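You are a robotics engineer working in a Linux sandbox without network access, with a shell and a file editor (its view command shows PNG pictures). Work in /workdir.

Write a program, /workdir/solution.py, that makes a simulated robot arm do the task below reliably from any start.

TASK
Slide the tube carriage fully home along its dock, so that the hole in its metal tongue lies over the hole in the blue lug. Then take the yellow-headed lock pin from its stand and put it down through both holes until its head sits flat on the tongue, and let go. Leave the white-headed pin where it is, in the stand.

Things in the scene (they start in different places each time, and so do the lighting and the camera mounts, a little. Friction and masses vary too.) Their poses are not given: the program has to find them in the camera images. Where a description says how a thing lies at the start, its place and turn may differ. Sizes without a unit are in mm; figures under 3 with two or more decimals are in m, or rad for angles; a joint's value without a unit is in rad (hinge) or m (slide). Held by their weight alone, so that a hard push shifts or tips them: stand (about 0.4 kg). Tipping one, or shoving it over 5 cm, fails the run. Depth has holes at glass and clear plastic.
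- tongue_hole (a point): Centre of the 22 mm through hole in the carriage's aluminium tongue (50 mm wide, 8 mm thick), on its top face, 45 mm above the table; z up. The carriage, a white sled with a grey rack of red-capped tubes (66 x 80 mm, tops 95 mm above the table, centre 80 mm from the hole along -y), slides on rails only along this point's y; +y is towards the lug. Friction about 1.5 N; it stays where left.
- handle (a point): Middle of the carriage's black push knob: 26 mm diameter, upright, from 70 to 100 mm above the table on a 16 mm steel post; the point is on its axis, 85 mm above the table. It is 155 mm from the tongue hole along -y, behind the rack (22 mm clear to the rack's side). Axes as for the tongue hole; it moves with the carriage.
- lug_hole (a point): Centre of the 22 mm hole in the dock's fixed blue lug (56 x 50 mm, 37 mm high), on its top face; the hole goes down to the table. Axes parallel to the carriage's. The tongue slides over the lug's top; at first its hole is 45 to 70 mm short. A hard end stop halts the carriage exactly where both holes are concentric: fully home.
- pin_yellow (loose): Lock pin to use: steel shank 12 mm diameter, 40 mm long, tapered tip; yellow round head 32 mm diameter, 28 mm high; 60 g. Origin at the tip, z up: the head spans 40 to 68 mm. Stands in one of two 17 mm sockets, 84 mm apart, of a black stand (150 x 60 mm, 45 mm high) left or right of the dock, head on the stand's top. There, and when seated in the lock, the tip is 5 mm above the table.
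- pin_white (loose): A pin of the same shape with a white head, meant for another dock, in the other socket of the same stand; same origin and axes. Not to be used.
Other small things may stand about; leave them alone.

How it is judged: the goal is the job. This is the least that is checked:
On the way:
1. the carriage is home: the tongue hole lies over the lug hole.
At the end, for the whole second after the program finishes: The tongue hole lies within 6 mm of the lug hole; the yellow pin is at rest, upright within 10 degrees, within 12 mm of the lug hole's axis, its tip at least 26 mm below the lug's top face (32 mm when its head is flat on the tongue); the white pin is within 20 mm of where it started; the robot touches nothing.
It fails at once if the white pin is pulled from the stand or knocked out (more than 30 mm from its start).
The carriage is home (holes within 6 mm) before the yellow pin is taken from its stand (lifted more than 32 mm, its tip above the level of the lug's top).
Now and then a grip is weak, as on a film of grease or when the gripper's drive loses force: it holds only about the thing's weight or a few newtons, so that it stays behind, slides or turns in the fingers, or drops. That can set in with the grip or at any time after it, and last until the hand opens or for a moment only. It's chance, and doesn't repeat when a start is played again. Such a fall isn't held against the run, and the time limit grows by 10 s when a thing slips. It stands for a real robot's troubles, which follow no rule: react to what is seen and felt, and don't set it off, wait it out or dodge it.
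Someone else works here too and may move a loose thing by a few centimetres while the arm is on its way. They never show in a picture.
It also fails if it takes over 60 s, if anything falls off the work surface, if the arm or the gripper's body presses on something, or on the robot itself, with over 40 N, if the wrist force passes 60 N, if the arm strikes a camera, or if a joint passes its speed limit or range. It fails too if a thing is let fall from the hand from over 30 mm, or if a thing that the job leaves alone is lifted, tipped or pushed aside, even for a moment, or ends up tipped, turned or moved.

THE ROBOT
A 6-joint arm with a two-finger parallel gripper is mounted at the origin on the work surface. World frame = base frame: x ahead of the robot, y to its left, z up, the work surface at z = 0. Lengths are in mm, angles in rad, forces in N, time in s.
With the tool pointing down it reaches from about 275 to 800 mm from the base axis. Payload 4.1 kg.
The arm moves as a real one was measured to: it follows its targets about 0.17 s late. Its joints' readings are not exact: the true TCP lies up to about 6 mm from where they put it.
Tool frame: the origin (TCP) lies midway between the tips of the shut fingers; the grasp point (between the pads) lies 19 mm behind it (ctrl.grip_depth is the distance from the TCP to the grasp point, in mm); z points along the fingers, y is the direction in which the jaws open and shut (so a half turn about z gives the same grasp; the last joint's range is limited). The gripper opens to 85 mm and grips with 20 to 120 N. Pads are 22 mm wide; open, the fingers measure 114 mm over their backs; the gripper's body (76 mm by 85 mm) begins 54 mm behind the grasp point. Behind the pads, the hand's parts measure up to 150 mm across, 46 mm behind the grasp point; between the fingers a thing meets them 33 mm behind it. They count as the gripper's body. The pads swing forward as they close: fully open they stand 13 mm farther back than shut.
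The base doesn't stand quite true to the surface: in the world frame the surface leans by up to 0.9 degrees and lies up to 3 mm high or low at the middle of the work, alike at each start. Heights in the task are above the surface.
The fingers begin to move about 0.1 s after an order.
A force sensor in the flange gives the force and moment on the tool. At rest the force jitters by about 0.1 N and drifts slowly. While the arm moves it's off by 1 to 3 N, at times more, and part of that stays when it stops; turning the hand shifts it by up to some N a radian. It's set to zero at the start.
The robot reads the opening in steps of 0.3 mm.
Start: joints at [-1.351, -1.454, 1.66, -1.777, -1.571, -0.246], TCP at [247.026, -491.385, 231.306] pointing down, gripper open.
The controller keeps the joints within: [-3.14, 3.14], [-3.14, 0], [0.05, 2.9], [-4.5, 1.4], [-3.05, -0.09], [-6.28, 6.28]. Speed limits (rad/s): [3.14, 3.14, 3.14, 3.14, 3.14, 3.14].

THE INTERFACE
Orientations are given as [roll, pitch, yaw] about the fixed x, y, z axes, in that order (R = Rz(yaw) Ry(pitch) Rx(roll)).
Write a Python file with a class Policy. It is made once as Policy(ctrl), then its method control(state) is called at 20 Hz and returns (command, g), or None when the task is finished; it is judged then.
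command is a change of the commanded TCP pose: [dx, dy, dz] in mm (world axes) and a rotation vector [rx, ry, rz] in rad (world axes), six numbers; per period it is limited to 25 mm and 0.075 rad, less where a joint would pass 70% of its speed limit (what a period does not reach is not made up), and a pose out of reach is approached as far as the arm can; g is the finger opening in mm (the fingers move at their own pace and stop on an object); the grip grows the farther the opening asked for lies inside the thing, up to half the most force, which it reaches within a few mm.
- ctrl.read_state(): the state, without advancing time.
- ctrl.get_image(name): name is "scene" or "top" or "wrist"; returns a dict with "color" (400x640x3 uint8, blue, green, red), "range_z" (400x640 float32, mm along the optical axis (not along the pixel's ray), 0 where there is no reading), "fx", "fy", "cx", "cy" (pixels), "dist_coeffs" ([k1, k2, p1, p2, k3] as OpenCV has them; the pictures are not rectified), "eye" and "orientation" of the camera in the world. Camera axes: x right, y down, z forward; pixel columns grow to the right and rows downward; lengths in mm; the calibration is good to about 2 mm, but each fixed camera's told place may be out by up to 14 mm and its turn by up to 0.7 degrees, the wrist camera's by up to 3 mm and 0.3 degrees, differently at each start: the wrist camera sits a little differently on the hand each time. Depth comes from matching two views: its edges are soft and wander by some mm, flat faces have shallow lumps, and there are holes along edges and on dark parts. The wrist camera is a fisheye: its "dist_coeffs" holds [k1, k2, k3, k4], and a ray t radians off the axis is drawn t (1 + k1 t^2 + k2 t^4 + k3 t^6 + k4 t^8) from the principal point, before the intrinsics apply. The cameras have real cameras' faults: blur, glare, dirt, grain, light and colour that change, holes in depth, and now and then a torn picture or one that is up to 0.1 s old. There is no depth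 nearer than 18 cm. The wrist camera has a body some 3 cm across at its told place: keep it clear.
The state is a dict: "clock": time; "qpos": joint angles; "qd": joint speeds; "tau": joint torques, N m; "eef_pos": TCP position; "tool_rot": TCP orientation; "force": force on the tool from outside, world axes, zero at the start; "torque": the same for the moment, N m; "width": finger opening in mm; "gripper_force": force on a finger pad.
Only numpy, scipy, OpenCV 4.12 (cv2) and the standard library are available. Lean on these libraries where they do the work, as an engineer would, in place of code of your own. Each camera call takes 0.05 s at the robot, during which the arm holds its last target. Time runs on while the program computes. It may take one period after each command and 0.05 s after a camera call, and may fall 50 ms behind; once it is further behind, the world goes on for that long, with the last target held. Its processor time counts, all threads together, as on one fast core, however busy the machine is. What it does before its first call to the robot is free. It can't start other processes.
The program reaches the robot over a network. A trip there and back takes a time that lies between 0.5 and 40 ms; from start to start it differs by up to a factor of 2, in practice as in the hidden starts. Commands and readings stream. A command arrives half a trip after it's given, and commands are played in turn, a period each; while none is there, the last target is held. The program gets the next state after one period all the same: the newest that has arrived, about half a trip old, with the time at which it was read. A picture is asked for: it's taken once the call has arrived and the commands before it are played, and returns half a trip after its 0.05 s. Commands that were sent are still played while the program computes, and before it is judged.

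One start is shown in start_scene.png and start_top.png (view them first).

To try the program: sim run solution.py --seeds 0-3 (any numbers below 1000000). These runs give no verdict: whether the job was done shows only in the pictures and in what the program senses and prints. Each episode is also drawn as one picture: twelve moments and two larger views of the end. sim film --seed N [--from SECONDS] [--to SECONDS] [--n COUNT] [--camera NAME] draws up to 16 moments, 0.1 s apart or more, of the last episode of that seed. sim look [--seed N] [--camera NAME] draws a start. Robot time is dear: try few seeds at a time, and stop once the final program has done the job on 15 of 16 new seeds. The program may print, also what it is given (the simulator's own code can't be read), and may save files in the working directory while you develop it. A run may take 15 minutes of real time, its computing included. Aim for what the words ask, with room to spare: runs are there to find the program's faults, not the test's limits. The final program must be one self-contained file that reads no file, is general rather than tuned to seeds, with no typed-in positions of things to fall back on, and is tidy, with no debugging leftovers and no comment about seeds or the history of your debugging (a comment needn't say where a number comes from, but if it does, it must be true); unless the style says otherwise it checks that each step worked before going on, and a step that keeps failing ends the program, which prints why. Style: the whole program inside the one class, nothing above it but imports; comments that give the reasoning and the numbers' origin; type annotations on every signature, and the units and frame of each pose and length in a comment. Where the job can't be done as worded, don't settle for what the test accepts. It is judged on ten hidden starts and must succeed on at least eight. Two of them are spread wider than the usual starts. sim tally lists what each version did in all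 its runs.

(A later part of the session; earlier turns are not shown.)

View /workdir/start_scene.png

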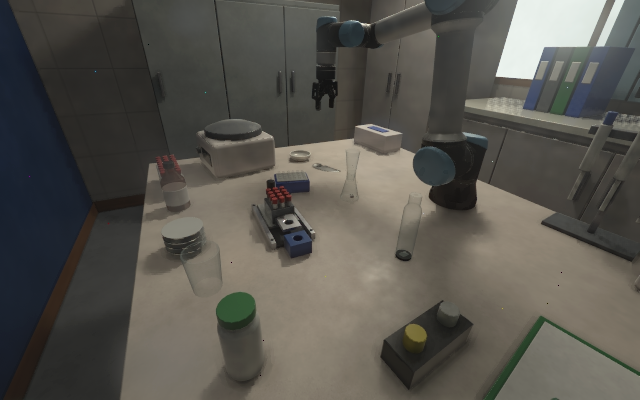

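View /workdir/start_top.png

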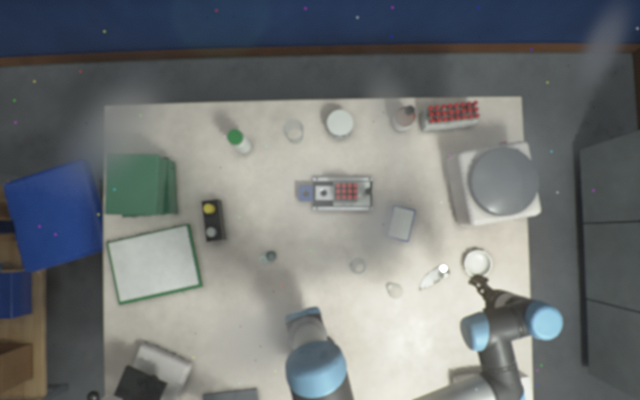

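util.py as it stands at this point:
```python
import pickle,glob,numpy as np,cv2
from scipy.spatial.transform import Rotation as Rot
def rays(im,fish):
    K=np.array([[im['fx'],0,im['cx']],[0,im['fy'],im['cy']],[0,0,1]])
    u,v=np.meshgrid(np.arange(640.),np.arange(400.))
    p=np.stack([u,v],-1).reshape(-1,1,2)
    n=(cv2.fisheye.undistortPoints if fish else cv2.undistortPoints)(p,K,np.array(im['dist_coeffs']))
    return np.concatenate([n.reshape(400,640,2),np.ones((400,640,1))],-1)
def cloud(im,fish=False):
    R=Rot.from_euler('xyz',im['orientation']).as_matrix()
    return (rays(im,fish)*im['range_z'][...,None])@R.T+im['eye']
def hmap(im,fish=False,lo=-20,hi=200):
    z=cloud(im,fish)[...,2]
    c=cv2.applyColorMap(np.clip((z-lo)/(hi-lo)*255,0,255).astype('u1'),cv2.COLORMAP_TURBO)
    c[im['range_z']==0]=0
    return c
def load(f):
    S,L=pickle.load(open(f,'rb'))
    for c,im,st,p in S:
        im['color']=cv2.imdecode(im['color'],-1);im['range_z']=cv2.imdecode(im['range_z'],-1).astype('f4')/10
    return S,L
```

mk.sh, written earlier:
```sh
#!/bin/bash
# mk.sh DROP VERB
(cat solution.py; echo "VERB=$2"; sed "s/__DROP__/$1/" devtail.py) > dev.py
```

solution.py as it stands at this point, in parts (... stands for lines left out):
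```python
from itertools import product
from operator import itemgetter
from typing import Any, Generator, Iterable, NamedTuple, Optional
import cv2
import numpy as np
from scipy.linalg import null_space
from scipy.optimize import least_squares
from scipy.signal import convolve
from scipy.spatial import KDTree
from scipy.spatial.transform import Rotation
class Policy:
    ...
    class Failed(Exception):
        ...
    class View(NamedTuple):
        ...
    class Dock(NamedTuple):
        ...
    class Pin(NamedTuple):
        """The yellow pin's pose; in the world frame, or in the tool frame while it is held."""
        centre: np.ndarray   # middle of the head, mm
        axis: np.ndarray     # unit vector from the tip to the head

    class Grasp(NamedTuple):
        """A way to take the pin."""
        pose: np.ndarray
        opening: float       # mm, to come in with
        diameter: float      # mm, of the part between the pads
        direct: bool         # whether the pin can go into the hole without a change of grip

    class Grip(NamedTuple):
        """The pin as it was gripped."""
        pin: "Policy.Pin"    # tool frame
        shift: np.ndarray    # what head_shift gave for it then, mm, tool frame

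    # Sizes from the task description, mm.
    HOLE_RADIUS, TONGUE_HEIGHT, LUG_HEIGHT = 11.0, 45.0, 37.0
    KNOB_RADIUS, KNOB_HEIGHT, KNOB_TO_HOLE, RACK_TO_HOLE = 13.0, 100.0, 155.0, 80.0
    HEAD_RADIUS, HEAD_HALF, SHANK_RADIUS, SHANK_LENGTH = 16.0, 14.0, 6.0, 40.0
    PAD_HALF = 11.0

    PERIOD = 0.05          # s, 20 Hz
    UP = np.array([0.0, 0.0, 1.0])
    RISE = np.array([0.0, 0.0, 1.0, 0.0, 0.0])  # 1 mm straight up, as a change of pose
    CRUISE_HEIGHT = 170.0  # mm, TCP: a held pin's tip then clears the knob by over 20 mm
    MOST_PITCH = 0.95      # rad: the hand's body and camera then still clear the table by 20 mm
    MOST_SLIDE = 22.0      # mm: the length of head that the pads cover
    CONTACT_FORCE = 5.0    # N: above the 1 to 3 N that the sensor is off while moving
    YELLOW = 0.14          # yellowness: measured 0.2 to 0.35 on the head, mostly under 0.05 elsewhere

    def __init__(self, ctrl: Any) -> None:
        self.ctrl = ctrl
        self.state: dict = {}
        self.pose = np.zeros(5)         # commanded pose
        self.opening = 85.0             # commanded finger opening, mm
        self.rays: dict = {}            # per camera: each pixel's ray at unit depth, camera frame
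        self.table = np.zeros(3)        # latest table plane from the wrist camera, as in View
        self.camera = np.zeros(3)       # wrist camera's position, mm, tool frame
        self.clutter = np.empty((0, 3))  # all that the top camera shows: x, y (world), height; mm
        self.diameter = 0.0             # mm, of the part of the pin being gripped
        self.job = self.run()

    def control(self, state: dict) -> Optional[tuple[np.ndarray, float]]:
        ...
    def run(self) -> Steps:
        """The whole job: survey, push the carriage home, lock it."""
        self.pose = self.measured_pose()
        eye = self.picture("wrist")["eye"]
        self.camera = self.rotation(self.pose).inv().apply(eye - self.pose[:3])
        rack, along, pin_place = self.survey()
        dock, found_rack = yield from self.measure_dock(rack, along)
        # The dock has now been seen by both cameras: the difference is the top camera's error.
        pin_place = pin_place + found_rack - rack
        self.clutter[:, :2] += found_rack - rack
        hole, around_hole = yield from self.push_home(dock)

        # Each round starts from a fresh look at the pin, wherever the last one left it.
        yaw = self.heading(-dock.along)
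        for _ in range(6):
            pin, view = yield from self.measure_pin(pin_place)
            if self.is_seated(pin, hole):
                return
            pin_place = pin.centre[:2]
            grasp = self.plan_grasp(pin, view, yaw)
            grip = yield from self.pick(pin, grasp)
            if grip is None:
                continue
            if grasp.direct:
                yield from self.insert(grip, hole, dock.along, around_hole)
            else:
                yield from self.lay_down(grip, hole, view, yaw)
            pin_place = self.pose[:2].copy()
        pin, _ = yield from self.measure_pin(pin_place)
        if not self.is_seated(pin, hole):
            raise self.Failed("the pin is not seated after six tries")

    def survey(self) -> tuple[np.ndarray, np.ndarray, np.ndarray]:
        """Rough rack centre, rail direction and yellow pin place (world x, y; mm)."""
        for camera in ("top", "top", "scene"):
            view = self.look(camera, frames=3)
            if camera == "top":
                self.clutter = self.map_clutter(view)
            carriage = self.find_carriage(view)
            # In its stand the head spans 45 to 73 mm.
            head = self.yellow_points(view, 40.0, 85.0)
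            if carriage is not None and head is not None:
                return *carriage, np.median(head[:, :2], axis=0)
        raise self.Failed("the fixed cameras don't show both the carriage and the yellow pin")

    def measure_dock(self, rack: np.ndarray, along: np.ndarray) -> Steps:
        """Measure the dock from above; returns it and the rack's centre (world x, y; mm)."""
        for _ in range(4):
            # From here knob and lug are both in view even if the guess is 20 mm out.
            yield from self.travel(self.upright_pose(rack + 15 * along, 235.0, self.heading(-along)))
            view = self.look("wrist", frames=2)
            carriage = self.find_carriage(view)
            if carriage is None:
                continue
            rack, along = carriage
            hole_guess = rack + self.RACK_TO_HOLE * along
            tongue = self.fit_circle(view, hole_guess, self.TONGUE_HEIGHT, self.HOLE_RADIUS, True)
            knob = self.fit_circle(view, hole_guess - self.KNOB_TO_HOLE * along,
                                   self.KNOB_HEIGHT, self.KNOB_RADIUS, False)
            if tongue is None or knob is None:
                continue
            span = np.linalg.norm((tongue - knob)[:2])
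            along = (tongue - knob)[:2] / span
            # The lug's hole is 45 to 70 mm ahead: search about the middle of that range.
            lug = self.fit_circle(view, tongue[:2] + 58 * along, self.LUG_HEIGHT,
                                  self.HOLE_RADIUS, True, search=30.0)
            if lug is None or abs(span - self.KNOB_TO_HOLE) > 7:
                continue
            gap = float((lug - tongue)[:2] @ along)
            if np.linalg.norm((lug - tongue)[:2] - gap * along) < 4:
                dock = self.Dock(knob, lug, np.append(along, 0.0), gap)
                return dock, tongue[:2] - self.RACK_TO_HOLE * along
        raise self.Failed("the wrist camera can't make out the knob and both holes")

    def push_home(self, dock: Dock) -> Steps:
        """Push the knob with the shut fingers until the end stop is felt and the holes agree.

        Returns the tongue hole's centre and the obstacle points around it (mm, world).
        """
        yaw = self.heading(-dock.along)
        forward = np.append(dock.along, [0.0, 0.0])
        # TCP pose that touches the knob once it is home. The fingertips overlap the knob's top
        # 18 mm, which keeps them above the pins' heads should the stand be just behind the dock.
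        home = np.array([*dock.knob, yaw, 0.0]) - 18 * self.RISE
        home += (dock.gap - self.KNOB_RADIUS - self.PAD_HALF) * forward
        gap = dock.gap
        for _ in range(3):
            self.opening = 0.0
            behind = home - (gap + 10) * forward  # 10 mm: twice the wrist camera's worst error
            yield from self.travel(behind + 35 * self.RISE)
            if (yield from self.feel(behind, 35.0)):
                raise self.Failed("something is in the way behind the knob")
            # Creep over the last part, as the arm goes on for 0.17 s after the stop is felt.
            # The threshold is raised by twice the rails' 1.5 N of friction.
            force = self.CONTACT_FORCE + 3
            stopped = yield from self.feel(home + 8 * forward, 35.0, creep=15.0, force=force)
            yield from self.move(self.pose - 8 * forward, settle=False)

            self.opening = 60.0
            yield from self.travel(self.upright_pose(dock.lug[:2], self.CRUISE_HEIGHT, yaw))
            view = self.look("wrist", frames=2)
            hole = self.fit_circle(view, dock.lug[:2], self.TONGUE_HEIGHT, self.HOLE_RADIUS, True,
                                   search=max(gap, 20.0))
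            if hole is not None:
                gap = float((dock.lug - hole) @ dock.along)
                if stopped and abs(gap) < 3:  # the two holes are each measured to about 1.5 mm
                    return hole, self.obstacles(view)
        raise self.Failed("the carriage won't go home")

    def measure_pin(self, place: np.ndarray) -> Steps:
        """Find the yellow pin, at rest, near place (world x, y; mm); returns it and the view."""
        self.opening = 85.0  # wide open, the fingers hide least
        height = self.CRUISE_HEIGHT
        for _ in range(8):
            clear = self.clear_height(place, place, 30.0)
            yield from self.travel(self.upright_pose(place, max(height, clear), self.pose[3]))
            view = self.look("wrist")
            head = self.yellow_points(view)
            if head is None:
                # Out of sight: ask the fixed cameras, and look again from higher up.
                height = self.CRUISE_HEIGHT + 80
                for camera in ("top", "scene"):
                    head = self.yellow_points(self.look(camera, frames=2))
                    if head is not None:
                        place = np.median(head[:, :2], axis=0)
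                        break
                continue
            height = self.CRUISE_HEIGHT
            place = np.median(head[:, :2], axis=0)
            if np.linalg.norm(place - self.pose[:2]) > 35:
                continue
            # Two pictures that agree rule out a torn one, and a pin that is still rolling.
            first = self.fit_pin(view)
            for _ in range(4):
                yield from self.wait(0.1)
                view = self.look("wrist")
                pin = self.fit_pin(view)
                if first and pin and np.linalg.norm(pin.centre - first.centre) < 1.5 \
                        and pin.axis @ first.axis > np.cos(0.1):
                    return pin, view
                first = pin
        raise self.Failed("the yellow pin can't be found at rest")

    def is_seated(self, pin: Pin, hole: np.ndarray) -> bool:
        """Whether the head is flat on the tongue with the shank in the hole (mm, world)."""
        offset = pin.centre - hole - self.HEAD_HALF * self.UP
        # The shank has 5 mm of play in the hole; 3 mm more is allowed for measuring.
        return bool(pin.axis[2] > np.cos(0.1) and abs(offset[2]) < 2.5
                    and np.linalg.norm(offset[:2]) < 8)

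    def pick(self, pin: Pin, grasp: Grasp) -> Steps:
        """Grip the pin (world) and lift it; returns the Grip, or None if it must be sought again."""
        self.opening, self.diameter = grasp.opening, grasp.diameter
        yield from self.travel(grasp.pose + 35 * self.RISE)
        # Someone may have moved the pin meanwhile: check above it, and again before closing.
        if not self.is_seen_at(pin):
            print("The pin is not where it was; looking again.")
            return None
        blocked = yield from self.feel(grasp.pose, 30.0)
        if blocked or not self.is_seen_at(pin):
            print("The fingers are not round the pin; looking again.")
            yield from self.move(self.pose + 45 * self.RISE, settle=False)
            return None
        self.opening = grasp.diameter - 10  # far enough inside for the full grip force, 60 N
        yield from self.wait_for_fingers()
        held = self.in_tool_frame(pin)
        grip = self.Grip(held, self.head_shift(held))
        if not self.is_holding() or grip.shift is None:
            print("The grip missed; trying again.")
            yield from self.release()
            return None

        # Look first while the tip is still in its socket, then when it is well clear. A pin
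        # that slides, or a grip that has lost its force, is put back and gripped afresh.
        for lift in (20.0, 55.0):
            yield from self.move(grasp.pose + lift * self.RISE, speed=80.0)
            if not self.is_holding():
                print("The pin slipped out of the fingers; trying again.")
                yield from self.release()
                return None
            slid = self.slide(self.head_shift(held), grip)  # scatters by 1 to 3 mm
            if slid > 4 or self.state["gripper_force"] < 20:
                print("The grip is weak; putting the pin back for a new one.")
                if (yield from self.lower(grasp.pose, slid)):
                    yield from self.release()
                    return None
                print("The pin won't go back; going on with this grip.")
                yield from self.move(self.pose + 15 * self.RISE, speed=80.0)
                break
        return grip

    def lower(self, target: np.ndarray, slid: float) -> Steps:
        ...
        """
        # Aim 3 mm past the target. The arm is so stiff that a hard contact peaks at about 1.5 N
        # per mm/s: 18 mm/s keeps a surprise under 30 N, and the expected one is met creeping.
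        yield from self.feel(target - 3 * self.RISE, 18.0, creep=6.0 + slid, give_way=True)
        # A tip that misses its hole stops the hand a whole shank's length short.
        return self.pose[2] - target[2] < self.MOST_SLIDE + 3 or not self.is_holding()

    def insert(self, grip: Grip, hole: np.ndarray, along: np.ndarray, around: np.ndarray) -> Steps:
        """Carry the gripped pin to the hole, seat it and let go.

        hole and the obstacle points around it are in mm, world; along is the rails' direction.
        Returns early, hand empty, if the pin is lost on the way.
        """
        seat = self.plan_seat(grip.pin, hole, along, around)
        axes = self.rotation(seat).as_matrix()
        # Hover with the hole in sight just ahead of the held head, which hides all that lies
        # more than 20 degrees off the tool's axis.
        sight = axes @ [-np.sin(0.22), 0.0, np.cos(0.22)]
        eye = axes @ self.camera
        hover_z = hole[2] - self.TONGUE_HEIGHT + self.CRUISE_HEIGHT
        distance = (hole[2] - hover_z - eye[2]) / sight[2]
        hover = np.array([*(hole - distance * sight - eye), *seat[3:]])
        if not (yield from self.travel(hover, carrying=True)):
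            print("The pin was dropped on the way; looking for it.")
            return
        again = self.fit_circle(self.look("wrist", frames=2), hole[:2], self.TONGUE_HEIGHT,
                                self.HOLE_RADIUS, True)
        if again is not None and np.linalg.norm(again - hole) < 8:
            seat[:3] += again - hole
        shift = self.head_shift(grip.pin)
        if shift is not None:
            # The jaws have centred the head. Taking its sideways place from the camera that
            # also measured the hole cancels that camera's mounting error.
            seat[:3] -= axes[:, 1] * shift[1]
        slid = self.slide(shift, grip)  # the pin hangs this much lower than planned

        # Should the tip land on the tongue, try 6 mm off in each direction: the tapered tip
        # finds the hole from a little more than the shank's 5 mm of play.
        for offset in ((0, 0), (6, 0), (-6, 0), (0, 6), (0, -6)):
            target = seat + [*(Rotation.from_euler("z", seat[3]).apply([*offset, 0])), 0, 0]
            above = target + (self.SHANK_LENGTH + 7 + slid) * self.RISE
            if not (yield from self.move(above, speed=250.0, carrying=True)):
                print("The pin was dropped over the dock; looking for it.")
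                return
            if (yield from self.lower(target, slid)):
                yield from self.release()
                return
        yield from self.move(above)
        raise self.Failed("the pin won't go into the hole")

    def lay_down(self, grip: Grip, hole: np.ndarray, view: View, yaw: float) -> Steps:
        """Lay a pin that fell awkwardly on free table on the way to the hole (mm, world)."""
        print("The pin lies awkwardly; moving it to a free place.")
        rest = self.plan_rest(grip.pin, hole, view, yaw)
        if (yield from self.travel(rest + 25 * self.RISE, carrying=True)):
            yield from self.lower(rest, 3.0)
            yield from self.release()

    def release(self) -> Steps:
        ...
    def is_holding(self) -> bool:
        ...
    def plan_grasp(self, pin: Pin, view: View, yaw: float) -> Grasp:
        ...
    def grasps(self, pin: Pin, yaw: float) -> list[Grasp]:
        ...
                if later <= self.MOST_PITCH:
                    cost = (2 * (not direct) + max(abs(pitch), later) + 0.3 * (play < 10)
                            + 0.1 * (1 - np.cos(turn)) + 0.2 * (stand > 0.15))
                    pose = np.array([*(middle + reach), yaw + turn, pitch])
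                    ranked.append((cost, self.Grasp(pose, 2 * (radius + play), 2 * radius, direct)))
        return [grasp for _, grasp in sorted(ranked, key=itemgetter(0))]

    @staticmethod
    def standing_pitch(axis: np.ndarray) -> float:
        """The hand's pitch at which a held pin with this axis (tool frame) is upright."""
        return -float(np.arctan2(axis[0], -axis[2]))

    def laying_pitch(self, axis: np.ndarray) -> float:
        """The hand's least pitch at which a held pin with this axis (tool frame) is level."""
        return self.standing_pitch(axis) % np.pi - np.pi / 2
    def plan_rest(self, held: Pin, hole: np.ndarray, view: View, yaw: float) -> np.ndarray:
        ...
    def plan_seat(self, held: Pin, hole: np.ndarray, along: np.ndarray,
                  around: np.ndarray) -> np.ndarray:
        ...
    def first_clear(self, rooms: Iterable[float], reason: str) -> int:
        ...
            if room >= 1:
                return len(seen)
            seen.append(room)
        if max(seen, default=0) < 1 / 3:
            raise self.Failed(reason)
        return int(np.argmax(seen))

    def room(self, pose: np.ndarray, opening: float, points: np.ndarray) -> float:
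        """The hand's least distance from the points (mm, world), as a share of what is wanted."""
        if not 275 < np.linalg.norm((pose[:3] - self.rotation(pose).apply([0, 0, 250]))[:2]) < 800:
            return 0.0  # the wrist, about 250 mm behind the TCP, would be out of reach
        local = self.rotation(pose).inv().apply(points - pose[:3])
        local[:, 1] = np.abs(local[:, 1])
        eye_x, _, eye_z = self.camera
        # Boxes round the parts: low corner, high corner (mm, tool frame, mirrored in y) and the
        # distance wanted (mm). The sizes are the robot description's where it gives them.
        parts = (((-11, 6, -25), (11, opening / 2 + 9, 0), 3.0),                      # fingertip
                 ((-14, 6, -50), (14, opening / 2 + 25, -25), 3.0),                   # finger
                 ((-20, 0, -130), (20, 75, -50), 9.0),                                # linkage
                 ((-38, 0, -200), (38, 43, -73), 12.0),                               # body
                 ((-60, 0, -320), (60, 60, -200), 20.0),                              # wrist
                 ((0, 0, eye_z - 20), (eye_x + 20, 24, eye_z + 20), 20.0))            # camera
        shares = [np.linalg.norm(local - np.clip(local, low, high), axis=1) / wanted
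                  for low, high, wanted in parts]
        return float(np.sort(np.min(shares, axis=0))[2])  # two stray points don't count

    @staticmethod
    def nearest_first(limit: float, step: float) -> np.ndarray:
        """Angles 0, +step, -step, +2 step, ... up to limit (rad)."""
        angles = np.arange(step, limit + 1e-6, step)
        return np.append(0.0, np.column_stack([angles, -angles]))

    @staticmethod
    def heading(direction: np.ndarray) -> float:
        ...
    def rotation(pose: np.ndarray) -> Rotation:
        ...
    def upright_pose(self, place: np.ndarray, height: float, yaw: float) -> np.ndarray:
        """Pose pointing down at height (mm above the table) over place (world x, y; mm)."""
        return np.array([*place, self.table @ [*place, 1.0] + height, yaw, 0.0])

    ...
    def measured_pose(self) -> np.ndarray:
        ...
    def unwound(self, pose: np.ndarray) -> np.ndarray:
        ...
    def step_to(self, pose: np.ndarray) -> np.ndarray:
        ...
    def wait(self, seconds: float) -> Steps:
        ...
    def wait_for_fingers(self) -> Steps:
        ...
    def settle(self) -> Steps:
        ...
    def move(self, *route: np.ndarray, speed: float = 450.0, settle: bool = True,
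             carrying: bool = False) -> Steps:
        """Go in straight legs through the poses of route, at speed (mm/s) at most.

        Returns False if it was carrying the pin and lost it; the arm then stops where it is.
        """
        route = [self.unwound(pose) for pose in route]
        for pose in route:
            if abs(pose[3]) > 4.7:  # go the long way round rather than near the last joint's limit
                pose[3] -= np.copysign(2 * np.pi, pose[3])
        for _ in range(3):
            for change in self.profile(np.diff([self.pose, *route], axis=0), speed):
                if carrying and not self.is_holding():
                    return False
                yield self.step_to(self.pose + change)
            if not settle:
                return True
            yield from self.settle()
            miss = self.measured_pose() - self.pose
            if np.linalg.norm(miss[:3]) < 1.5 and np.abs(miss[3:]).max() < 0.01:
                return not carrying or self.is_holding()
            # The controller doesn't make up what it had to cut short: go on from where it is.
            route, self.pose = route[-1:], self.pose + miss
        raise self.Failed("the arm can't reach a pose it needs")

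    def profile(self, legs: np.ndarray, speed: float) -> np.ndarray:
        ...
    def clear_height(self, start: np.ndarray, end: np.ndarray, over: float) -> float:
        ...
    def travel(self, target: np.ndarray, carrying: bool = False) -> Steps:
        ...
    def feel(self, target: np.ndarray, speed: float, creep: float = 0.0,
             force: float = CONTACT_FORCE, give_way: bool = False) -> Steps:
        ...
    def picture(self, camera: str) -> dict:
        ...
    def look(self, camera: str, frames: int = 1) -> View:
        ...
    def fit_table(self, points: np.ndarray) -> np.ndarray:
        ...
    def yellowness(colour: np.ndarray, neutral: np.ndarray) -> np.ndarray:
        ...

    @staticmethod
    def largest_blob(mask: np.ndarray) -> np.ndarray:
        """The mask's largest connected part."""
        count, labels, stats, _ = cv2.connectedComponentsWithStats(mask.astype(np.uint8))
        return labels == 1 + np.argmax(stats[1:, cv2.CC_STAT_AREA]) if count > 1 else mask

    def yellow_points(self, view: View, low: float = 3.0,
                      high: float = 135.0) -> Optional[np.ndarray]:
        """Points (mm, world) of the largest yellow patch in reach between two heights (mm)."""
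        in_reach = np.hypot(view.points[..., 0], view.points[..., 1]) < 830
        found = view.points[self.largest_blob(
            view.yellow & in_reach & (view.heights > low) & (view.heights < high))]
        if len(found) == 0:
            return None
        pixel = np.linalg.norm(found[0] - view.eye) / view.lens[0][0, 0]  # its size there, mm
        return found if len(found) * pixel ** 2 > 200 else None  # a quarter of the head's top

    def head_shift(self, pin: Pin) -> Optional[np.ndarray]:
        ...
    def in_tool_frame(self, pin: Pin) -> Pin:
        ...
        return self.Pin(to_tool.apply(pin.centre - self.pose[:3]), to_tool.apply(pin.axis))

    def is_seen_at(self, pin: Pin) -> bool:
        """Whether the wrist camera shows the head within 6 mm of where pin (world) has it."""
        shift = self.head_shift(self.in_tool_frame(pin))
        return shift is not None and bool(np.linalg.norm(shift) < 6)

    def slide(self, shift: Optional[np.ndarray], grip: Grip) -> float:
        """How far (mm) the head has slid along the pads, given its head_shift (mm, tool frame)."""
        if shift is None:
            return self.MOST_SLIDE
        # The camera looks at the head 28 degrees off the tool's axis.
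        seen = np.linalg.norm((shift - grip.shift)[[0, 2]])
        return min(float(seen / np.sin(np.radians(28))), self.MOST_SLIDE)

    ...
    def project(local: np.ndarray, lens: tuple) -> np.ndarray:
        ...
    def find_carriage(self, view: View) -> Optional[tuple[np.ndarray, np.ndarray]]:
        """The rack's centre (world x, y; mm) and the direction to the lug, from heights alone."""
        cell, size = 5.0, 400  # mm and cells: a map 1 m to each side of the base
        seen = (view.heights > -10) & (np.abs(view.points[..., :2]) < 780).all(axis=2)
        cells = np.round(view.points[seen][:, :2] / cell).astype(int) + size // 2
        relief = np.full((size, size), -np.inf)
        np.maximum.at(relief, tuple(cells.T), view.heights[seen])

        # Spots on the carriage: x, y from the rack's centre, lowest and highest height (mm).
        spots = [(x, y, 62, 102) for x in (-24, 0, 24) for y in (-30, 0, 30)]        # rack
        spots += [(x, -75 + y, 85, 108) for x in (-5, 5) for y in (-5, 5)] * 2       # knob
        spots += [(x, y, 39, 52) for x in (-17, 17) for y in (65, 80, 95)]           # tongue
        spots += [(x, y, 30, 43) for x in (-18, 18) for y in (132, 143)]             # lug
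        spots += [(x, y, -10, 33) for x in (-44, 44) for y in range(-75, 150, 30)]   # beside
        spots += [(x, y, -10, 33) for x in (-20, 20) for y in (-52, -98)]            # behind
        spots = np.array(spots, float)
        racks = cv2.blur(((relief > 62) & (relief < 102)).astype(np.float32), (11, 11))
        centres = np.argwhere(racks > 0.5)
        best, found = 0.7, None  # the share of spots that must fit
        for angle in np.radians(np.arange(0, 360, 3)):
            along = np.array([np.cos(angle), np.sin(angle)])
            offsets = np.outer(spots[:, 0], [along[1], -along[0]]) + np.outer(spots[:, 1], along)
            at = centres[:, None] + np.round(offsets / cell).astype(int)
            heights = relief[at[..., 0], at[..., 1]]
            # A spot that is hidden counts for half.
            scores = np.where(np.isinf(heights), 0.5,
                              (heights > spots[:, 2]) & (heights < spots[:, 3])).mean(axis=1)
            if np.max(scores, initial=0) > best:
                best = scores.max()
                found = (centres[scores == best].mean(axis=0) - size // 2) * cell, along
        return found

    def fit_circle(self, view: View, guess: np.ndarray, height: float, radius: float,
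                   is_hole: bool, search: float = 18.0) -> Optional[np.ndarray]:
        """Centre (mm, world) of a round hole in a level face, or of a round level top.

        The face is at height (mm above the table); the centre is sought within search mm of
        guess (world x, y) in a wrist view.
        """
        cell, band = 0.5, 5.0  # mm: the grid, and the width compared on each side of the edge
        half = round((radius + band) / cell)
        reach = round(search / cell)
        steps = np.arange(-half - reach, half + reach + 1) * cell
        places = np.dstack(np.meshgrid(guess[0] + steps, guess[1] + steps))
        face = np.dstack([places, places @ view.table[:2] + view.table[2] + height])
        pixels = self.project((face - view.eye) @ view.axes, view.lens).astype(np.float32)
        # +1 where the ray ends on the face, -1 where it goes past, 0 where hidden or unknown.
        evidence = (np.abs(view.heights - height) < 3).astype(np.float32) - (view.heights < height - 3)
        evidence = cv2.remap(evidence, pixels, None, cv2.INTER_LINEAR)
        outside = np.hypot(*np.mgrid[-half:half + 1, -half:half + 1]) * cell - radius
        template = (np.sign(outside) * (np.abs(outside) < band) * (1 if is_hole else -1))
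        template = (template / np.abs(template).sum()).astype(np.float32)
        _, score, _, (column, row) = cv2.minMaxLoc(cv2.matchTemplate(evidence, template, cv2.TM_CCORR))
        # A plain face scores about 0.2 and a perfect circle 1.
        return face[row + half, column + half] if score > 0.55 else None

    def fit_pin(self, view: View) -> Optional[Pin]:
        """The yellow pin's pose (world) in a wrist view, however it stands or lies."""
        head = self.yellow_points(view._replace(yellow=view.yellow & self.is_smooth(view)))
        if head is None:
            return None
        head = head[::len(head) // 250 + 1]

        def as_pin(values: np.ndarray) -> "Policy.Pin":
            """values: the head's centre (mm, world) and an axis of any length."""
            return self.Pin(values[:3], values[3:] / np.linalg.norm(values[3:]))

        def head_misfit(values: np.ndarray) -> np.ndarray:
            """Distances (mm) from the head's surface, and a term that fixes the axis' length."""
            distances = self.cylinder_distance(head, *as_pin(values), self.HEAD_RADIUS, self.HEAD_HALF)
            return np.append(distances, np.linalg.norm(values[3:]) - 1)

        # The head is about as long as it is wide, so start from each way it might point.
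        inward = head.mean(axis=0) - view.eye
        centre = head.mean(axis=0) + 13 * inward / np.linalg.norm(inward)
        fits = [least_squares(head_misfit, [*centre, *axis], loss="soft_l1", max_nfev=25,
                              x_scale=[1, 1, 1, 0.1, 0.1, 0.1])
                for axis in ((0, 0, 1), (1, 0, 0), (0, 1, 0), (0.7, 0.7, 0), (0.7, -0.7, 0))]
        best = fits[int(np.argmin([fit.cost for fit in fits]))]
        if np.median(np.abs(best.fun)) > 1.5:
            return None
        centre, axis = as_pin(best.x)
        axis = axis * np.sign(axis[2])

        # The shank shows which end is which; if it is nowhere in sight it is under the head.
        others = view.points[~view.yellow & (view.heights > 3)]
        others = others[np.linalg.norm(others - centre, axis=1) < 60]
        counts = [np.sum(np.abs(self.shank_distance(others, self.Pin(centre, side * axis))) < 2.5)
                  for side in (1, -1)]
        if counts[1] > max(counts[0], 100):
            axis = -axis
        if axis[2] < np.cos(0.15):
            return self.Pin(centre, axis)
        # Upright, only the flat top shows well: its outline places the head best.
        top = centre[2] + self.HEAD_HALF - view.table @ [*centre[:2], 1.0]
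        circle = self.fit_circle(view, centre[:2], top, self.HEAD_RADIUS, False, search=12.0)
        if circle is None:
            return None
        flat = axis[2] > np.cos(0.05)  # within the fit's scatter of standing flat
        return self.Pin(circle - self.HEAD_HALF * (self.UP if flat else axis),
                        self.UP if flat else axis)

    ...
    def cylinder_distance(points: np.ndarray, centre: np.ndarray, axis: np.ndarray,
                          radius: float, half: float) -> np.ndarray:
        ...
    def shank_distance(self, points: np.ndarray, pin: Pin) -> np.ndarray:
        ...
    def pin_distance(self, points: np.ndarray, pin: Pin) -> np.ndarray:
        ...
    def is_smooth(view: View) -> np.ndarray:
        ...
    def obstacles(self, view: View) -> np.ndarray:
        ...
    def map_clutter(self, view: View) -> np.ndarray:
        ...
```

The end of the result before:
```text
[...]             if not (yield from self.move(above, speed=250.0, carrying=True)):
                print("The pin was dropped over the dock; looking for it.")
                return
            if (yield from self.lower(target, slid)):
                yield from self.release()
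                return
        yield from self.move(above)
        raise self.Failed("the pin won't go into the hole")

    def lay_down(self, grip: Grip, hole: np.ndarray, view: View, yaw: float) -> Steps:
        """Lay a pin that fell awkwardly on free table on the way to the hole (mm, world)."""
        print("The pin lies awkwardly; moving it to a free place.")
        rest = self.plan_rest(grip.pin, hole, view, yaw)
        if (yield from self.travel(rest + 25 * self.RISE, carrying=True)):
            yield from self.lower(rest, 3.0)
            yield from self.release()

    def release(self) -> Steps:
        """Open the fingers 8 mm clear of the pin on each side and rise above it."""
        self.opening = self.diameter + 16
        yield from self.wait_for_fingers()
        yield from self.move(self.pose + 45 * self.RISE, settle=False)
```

```bash
cd /workdir; python3 - <<'E'
s=open('solution.py').read()
def rep(a,b):
    global s
    assert s.count(a)==1,a
    s=s.replace(a,b)
def between(a,b,new):
    global s
    i=s.index(a);j=s.index(b,i);s=s[:i]+new+s[j:]
between("    class Grip(NamedTuple)","    # Sizes from","")
rep("        pose: np.ndarray\n        opening","        pose: np.ndarray     # mm and rad, world\n        opening")
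between("    YELLOW = 0.14","    def __init__","    YELLOW = 0.14          # yellowness: the head measures about 0.3, the table mostly under 0.05\n\n")
between("        self.pose = np.zeros(5) ","        self.job =",'''        self.pose = np.zeros(5)          # commanded pose, mm and rad, world
        self.opening = 85.0              # commanded finger opening, mm
        self.diameter = 0.0              # mm, of the part of the pin being gripped
        self.rays: dict = {}             # per camera: each pixel's ray at unit depth, camera frame
        self.camera = np.zeros(3)        # wrist camera's position, mm, tool frame
        self.table = np.zeros(3)         # latest table plane from the wrist camera, as in View
        self.clutter = np.empty((0, 3))  # all that the top camera shows: x, y (world), height; mm
''')
rep('''            grip = yield from self.pick(pin, grasp)
            if grip is None:''','''            held = yield from self.pick(pin, grasp)
            if held is None:''')
rep("self.insert(grip, hole","self.insert(held, hole");rep("self.lay_down(grip, hole","self.lay_down(held, hole")
between("        for camera in (\"top\", \"top\", \"scene\"):","    def measure_dock",'''        carriage, head = None, None
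        for camera in ("top", "top", "scene"):
            view = self.look(camera, frames=3)
            if camera == "top":
                self.clutter = self.map_clutter(view)
            carriage = carriage or self.find_carriage(view)
            if head is None:
                head = self.yellow_points(view, 40.0, 85.0)  # in its stand it spans 45 to 73 mm
            if carriage and head is not None:
                return *carriage, np.median(head[:, :2], axis=0)
        if carriage is None:
            raise self.Failed("the fixed cameras don't show the carriage")
        # The arm may be hiding the pin: the search for it will start again from the dock.
        return *carriage, carriage[0]

''')
rep('''            if (yield from self.feel(behind, 35.0)):
                raise self.Failed("something is in the way behind the knob")''','''            if (yield from self.feel(behind, 30.0)):
                print("Something was felt on the way down behind the knob; trying again.")
                continue''')
rep("# 10 mm: twice the wrist camera's worst error","# 10 mm: twice the wrist camera's error")
rep('''                if stopped and abs(gap) < 3:  # the two holes are each measured to about 1.5 mm
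                    return hole, self.obstacles(view)
''','''                # The lug's hole, seen at a slant, reads up to 2 mm too near; and as the carriage
                # can't pass its stop, a reading beyond the lug's hole is only such an error.
                if stopped and -5 < gap < 2:
                    return hole, self.obstacles(view)
            print("The carriage is not seen to be home; pushing again.")
''')
rep("search=max(gap, 20.0))","search=max(gap, 0.0) + 15)")
rep('''in the hole; 3 mm more is allowed for measuring.''','''in the hole; as much again is allowed for measuring.''')
rep("np.linalg.norm(offset[:2]) < 8)","np.linalg.norm(offset[:2]) < 10)")
rep('''"""Grip the pin (world) and lift it; returns the Grip, or None if it must be sought again."""''','''"""Grip the pin (world) and lift it; returns it in the tool frame, or None on a failure."""''')
rep("self.feel(grasp.pose, 30.0)","self.feel(grasp.pose, 25.0)")
between("        grip = self.Grip(held","\n        # Look first while",'''        shift = self.head_shift(held)
        if not self.is_holding() or shift is None:
            print("The grip missed; trying again.")
            yield from self.release()
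            return None
        # The jaws have centred the pin. Taking its place in the hand from the camera that will
        # also measure the hole cancels that camera's mounting error.
        held = self.Pin(held.centre + shift, held.axis)
''')
rep("self.slide(self.head_shift(held), grip)  # scatters by 1 to 3 mm","self.slide(held)  # scatters by 1 to 3 mm")
rep("        return grip\n","        return held\n")
rep("def insert(self, grip: Grip,","def insert(self, held: Pin,");rep("Carry the gripped pin to the hole","Carry the held pin (tool frame) to the hole")
rep("self.plan_seat(grip.pin,","self.plan_seat(held,")
between("        shift = self.head_shift(grip.pin)","  # the pin hangs","        slid = self.slide(held)")
rep('''def lay_down(self, grip: Grip, hole: np.ndarray, view: View, yaw: float) -> Steps:
        """Lay a pin that fell awkwardly on free table on the way to the hole (mm, world)."""''','''def lay_down(self, held: Pin, hole: np.ndarray, view: View, yaw: float) -> Steps:
        """Lay the held pin (tool frame) on free table on the way to the hole (mm, world)."""''')
rep("self.plan_rest(grip.pin,","self.plan_rest(held,")
between("    def slide(","    @staticmethod\n    def project(",'''    def slide(self, held: Pin) -> float:
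        """How far (mm) the pin has slid along the pads from where held (tool frame) has it."""
        shift = self.head_shift(held)
        if shift is None:
            return self.MOST_SLIDE
        # The camera looks at the head 28 degrees off the tool's axis.
        return min(float(np.linalg.norm(shift) / np.sin(np.radians(28))), self.MOST_SLIDE)

''')
rep("low: float = 3.0","low: float = 8.0")
rep("abs(pose[3]) > 4.7:","abs(pose[3]) > 4.4:")
rep('''        return np.array([*place, self.table @''','''        distance = np.linalg.norm(place)
        place = place * np.clip(distance, 300, 780) / distance  # as near as the reach allows
        return np.array([*place, self.table @''')
rep("if np.linalg.norm(place - self.pose[:2]) > 35:","if np.linalg.norm((self.upright_pose(place, height, 0.0) - self.pose)[:2]) > 35:")
rep("cell, size = 5.0, 400  # mm and cells: a map 1 m to each side","cell, size = 5.0, 420  # mm and cells: a map 1.05 m to each side")
rep("< 780).all(axis=2)","< 850).all(axis=2)")
between("        _, score, _, (column, row) = cv2.minMaxLoc(cv2.matchTemplate(evidence","    def fit_pin(",'''        scores = cv2.matchTemplate(evidence, template, cv2.TM_CCORR)
        known = cv2.matchTemplate(np.abs(evidence), np.abs(template), cv2.TM_CCORR)
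        # A plain face scores about 0.2 and a perfect circle 1. A partly hidden circle will do,
        # provided that what shows of it agrees.
        _, score, _, (column, row) = cv2.minMaxLoc(scores * (scores > 0.6 * known))
        return face[row + half, column + half] if score > 0.4 else None

''')
rep("return float(np.sort(np.min(shares, axis=0))[2])  # two stray points don't count","return float(np.sort(np.min(shares, axis=0))[:3].max())  # two stray points don't count")
rep('''                if first and pin and np.linalg.norm(pin.centre - first.centre) < 1.5 \\
                        and pin.axis @ first.axis > np.cos(0.1):''','''                if (first and pin and np.linalg.norm(pin.centre - first.centre) < 1.5
                        and pin.axis @ first.axis > np.cos(0.1)):''')
open('solution.py','w').write(s)
# offline: scores
t=s.replace("        return face[row + half","        print('   circ',height,round(score,2),round(score/known[row,column],2))\n        return face[row + half").replace("        return found\n\n    def fit_circle","        print('   carr',round(best,2))\n        return found\n\n    def fit_circle")
open('sol_dbg.py','w').write(t)
E
cat > t9.py <<'E'
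from util import *
from sol_dbg import Policy
class C:
    def get_image(s,n): return s.q.pop(0)
for f in sorted(glob.glob('data/r_*')+glob.glob('old/r_*')):
    S,L=load(f);c=C();p=Policy(c);i=[s[0] for s in S].index('top');c.q=[s[1] for s in S[i:i+7]];p.state=S[0][2]
    rack,al,pp=p.survey();v=p.look('wrist',2);r,a=p.find_carriage(v)
    T=p.fit_circle(v,r+80*a,45,11,True);K=p.fit_circle(v,r-75*a,100,13,False);Lg=p.fit_circle(v,T[:2]+58*a,37,11,True,30)
    v=p.look('wrist',2);p.fit_circle(v,Lg[:2],45,11,True,70);print()
E
python3 t9.py | tr '\n' ' ' | sed 's/    carr/\ncarr/g' | tr -s ' '
cat > inject.py <<'E'

Dev=Policy
class Policy(Dev):
    n1=n2=n3=0
    def feel(s,target,speed,**k):
        if k.get('force') and not s.n1:
            s.n1=1;s.t('INJECT false stop');yield from super().feel((target+s.pose)/2,speed,**k);return True
        return (yield from super().feel(target,speed,**k))
    def measure_pin(s,*a):
        pin,v=yield from super().measure_pin(*a)
        if not s.n2: s.n2=1;s.t('INJECT moved pin');pin=pin._replace(centre=pin.centre+[7,7,0])
        return pin,v
    def plan_seat(s,*a):
        r=super().plan_seat(*a);s.t('INJECT seat error');return r+np.r_[s.rotation(r).apply([11,0,0]),0,0]
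E
./mk.sh 0 1; cat inject.py >> dev.py; sim run dev.py --seeds 13
```

```text
 carr 0.95
carr 1.0 circ 45 0.85 0.91 circ 100 0.71 0.75 circ 37 0.83 0.92 circ 45 0.88 0.92 
carr 1.0
carr 1.0 circ 45 0.87 0.93 circ 100 0.69 0.73 circ 37 0.75 0.91 circ 45 0.91 0.95 
carr 0.94
carr 0.98 circ 45 0.85 0.91 circ 100 0.7 0.75 circ 37 0.87 0.93 circ 45 0.9 0.94 
carr 0.98
carr 1.0 circ 45 0.84 0.9 circ 100 0.74 0.8 circ 37 0.87 0.95 circ 45 0.89 0.93 
carr 0.97
carr 1.0 circ 45 0.83 0.88 circ 100 0.68 0.72 circ 37 0.87 0.92 circ 45 0.9 0.95 
carr 0.99
carr 1.0 circ 45 0.83 0.89 circ 100 0.69 0.72 circ 37 0.89 0.95 circ 45 0.9 0.94 
carr 0.98
carr 1.0 circ 45 0.87 0.92 circ 100 0.65 0.68 circ 37 0.89 0.95 circ 45 0.91 0.96 
carr 0.98
carr 1.0 circ 45 0.85 0.9 circ 100 0.74 0.8 circ 37 0.88 0.94 circ 45 0.9 0.95 seed 13: ran (43.73 s, 0.35 s of it while the program computed)
  peaks (forces smoothed over 0.04 s; joint_speed as a share of its limit): {'wrist_N': 11.61, 'joint_speed': 0.41}
  printed:
    2.8 dock lug [659.2 154.6  44.8] ang -9 gap 49.9 span 153.3
    5.9   feel False left 0.0 peak 1.6 end [-0.6  0.9 -0.7]
    5.9 INJECT false stop
    8.6   feel False left 0.0 peak 3.7 end [-0.3 -2.  -1.2]
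    The carriage is not seen to be home; pushing again.
    14.1   feel False left 0.0 peak 1.5 end [-0.3 -0.2  0.4]
    16.5   feel True left 7.1 peak 12.4 end [-0.7 -4.  -1.1]
    18.6 home: hole-lug [0.5 1.5 8.5]
    21.1 pin [ 398.4 -263.1   67. ] [0. 0. 1.] rel hole [-261.3 -419.2   13.7] guess off 1.0
    21.1 INJECT moved pin
    21.1 grasp [ 405.42 -256.12   58.45   -1.98    0.  ] (60.0, 32.0, True)
    The pin is not where it was; looking again.
          22.6:[7.  3.6 2.7] w60 f0
    23.9 pin [ 398.3 -262.4   66.9] [0. 0. 1.] rel hole [-261.4 -418.5   13.7] guess off 9.0
    23.9 grasp [ 398.33 -262.43   58.45   -1.72    0.  ] (60.0, 32.0, True)
          25.4:[ 0.4 -0.3  0.2] w60 f0
    27.1   feel False left 0.0 peak 1.5 end [-0.   0.5  0.3]
          27.1:[ 0.5 -0.6  0.3] w60 f0 | 27.7:[0.7 2.5 0.3] w30 f59 | 28.6:[-0.1  0.1 -0.1] w30 f59 | 29.7:[-0.1  0.1 -0. ] w30 f59
    29.7 seat [662.26 156.41  58.96  -1.72  -0.  ] held [ 0.7  2.5 -8.2]
    29.7 INJECT seat error
          32.0:[-0.7  0.1 -0.4] w30 f59
    34.1   feel True left 43.4 peak 13.5 end [ 0.4 -0.2  2.7]
    35.6   feel True left 43.4 peak 13.7 end [0.1 0.1 3.4]
    39.8   feel True left 3.4 peak 11.3 end [0.3 1.8 1.9]
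    42.0 pin [658.4 151.7  67.4] [0. 0. 1.] rel hole [-1.4 -4.4 14.2] guess off 3.0
    Done: the carriage is home and the yellow pin is seated.
    42.0 /workdir/data/r_1799215174.22.pkl
seed 13 drawn, picture: /workdir/pics/film_31_13.png
1 run
```

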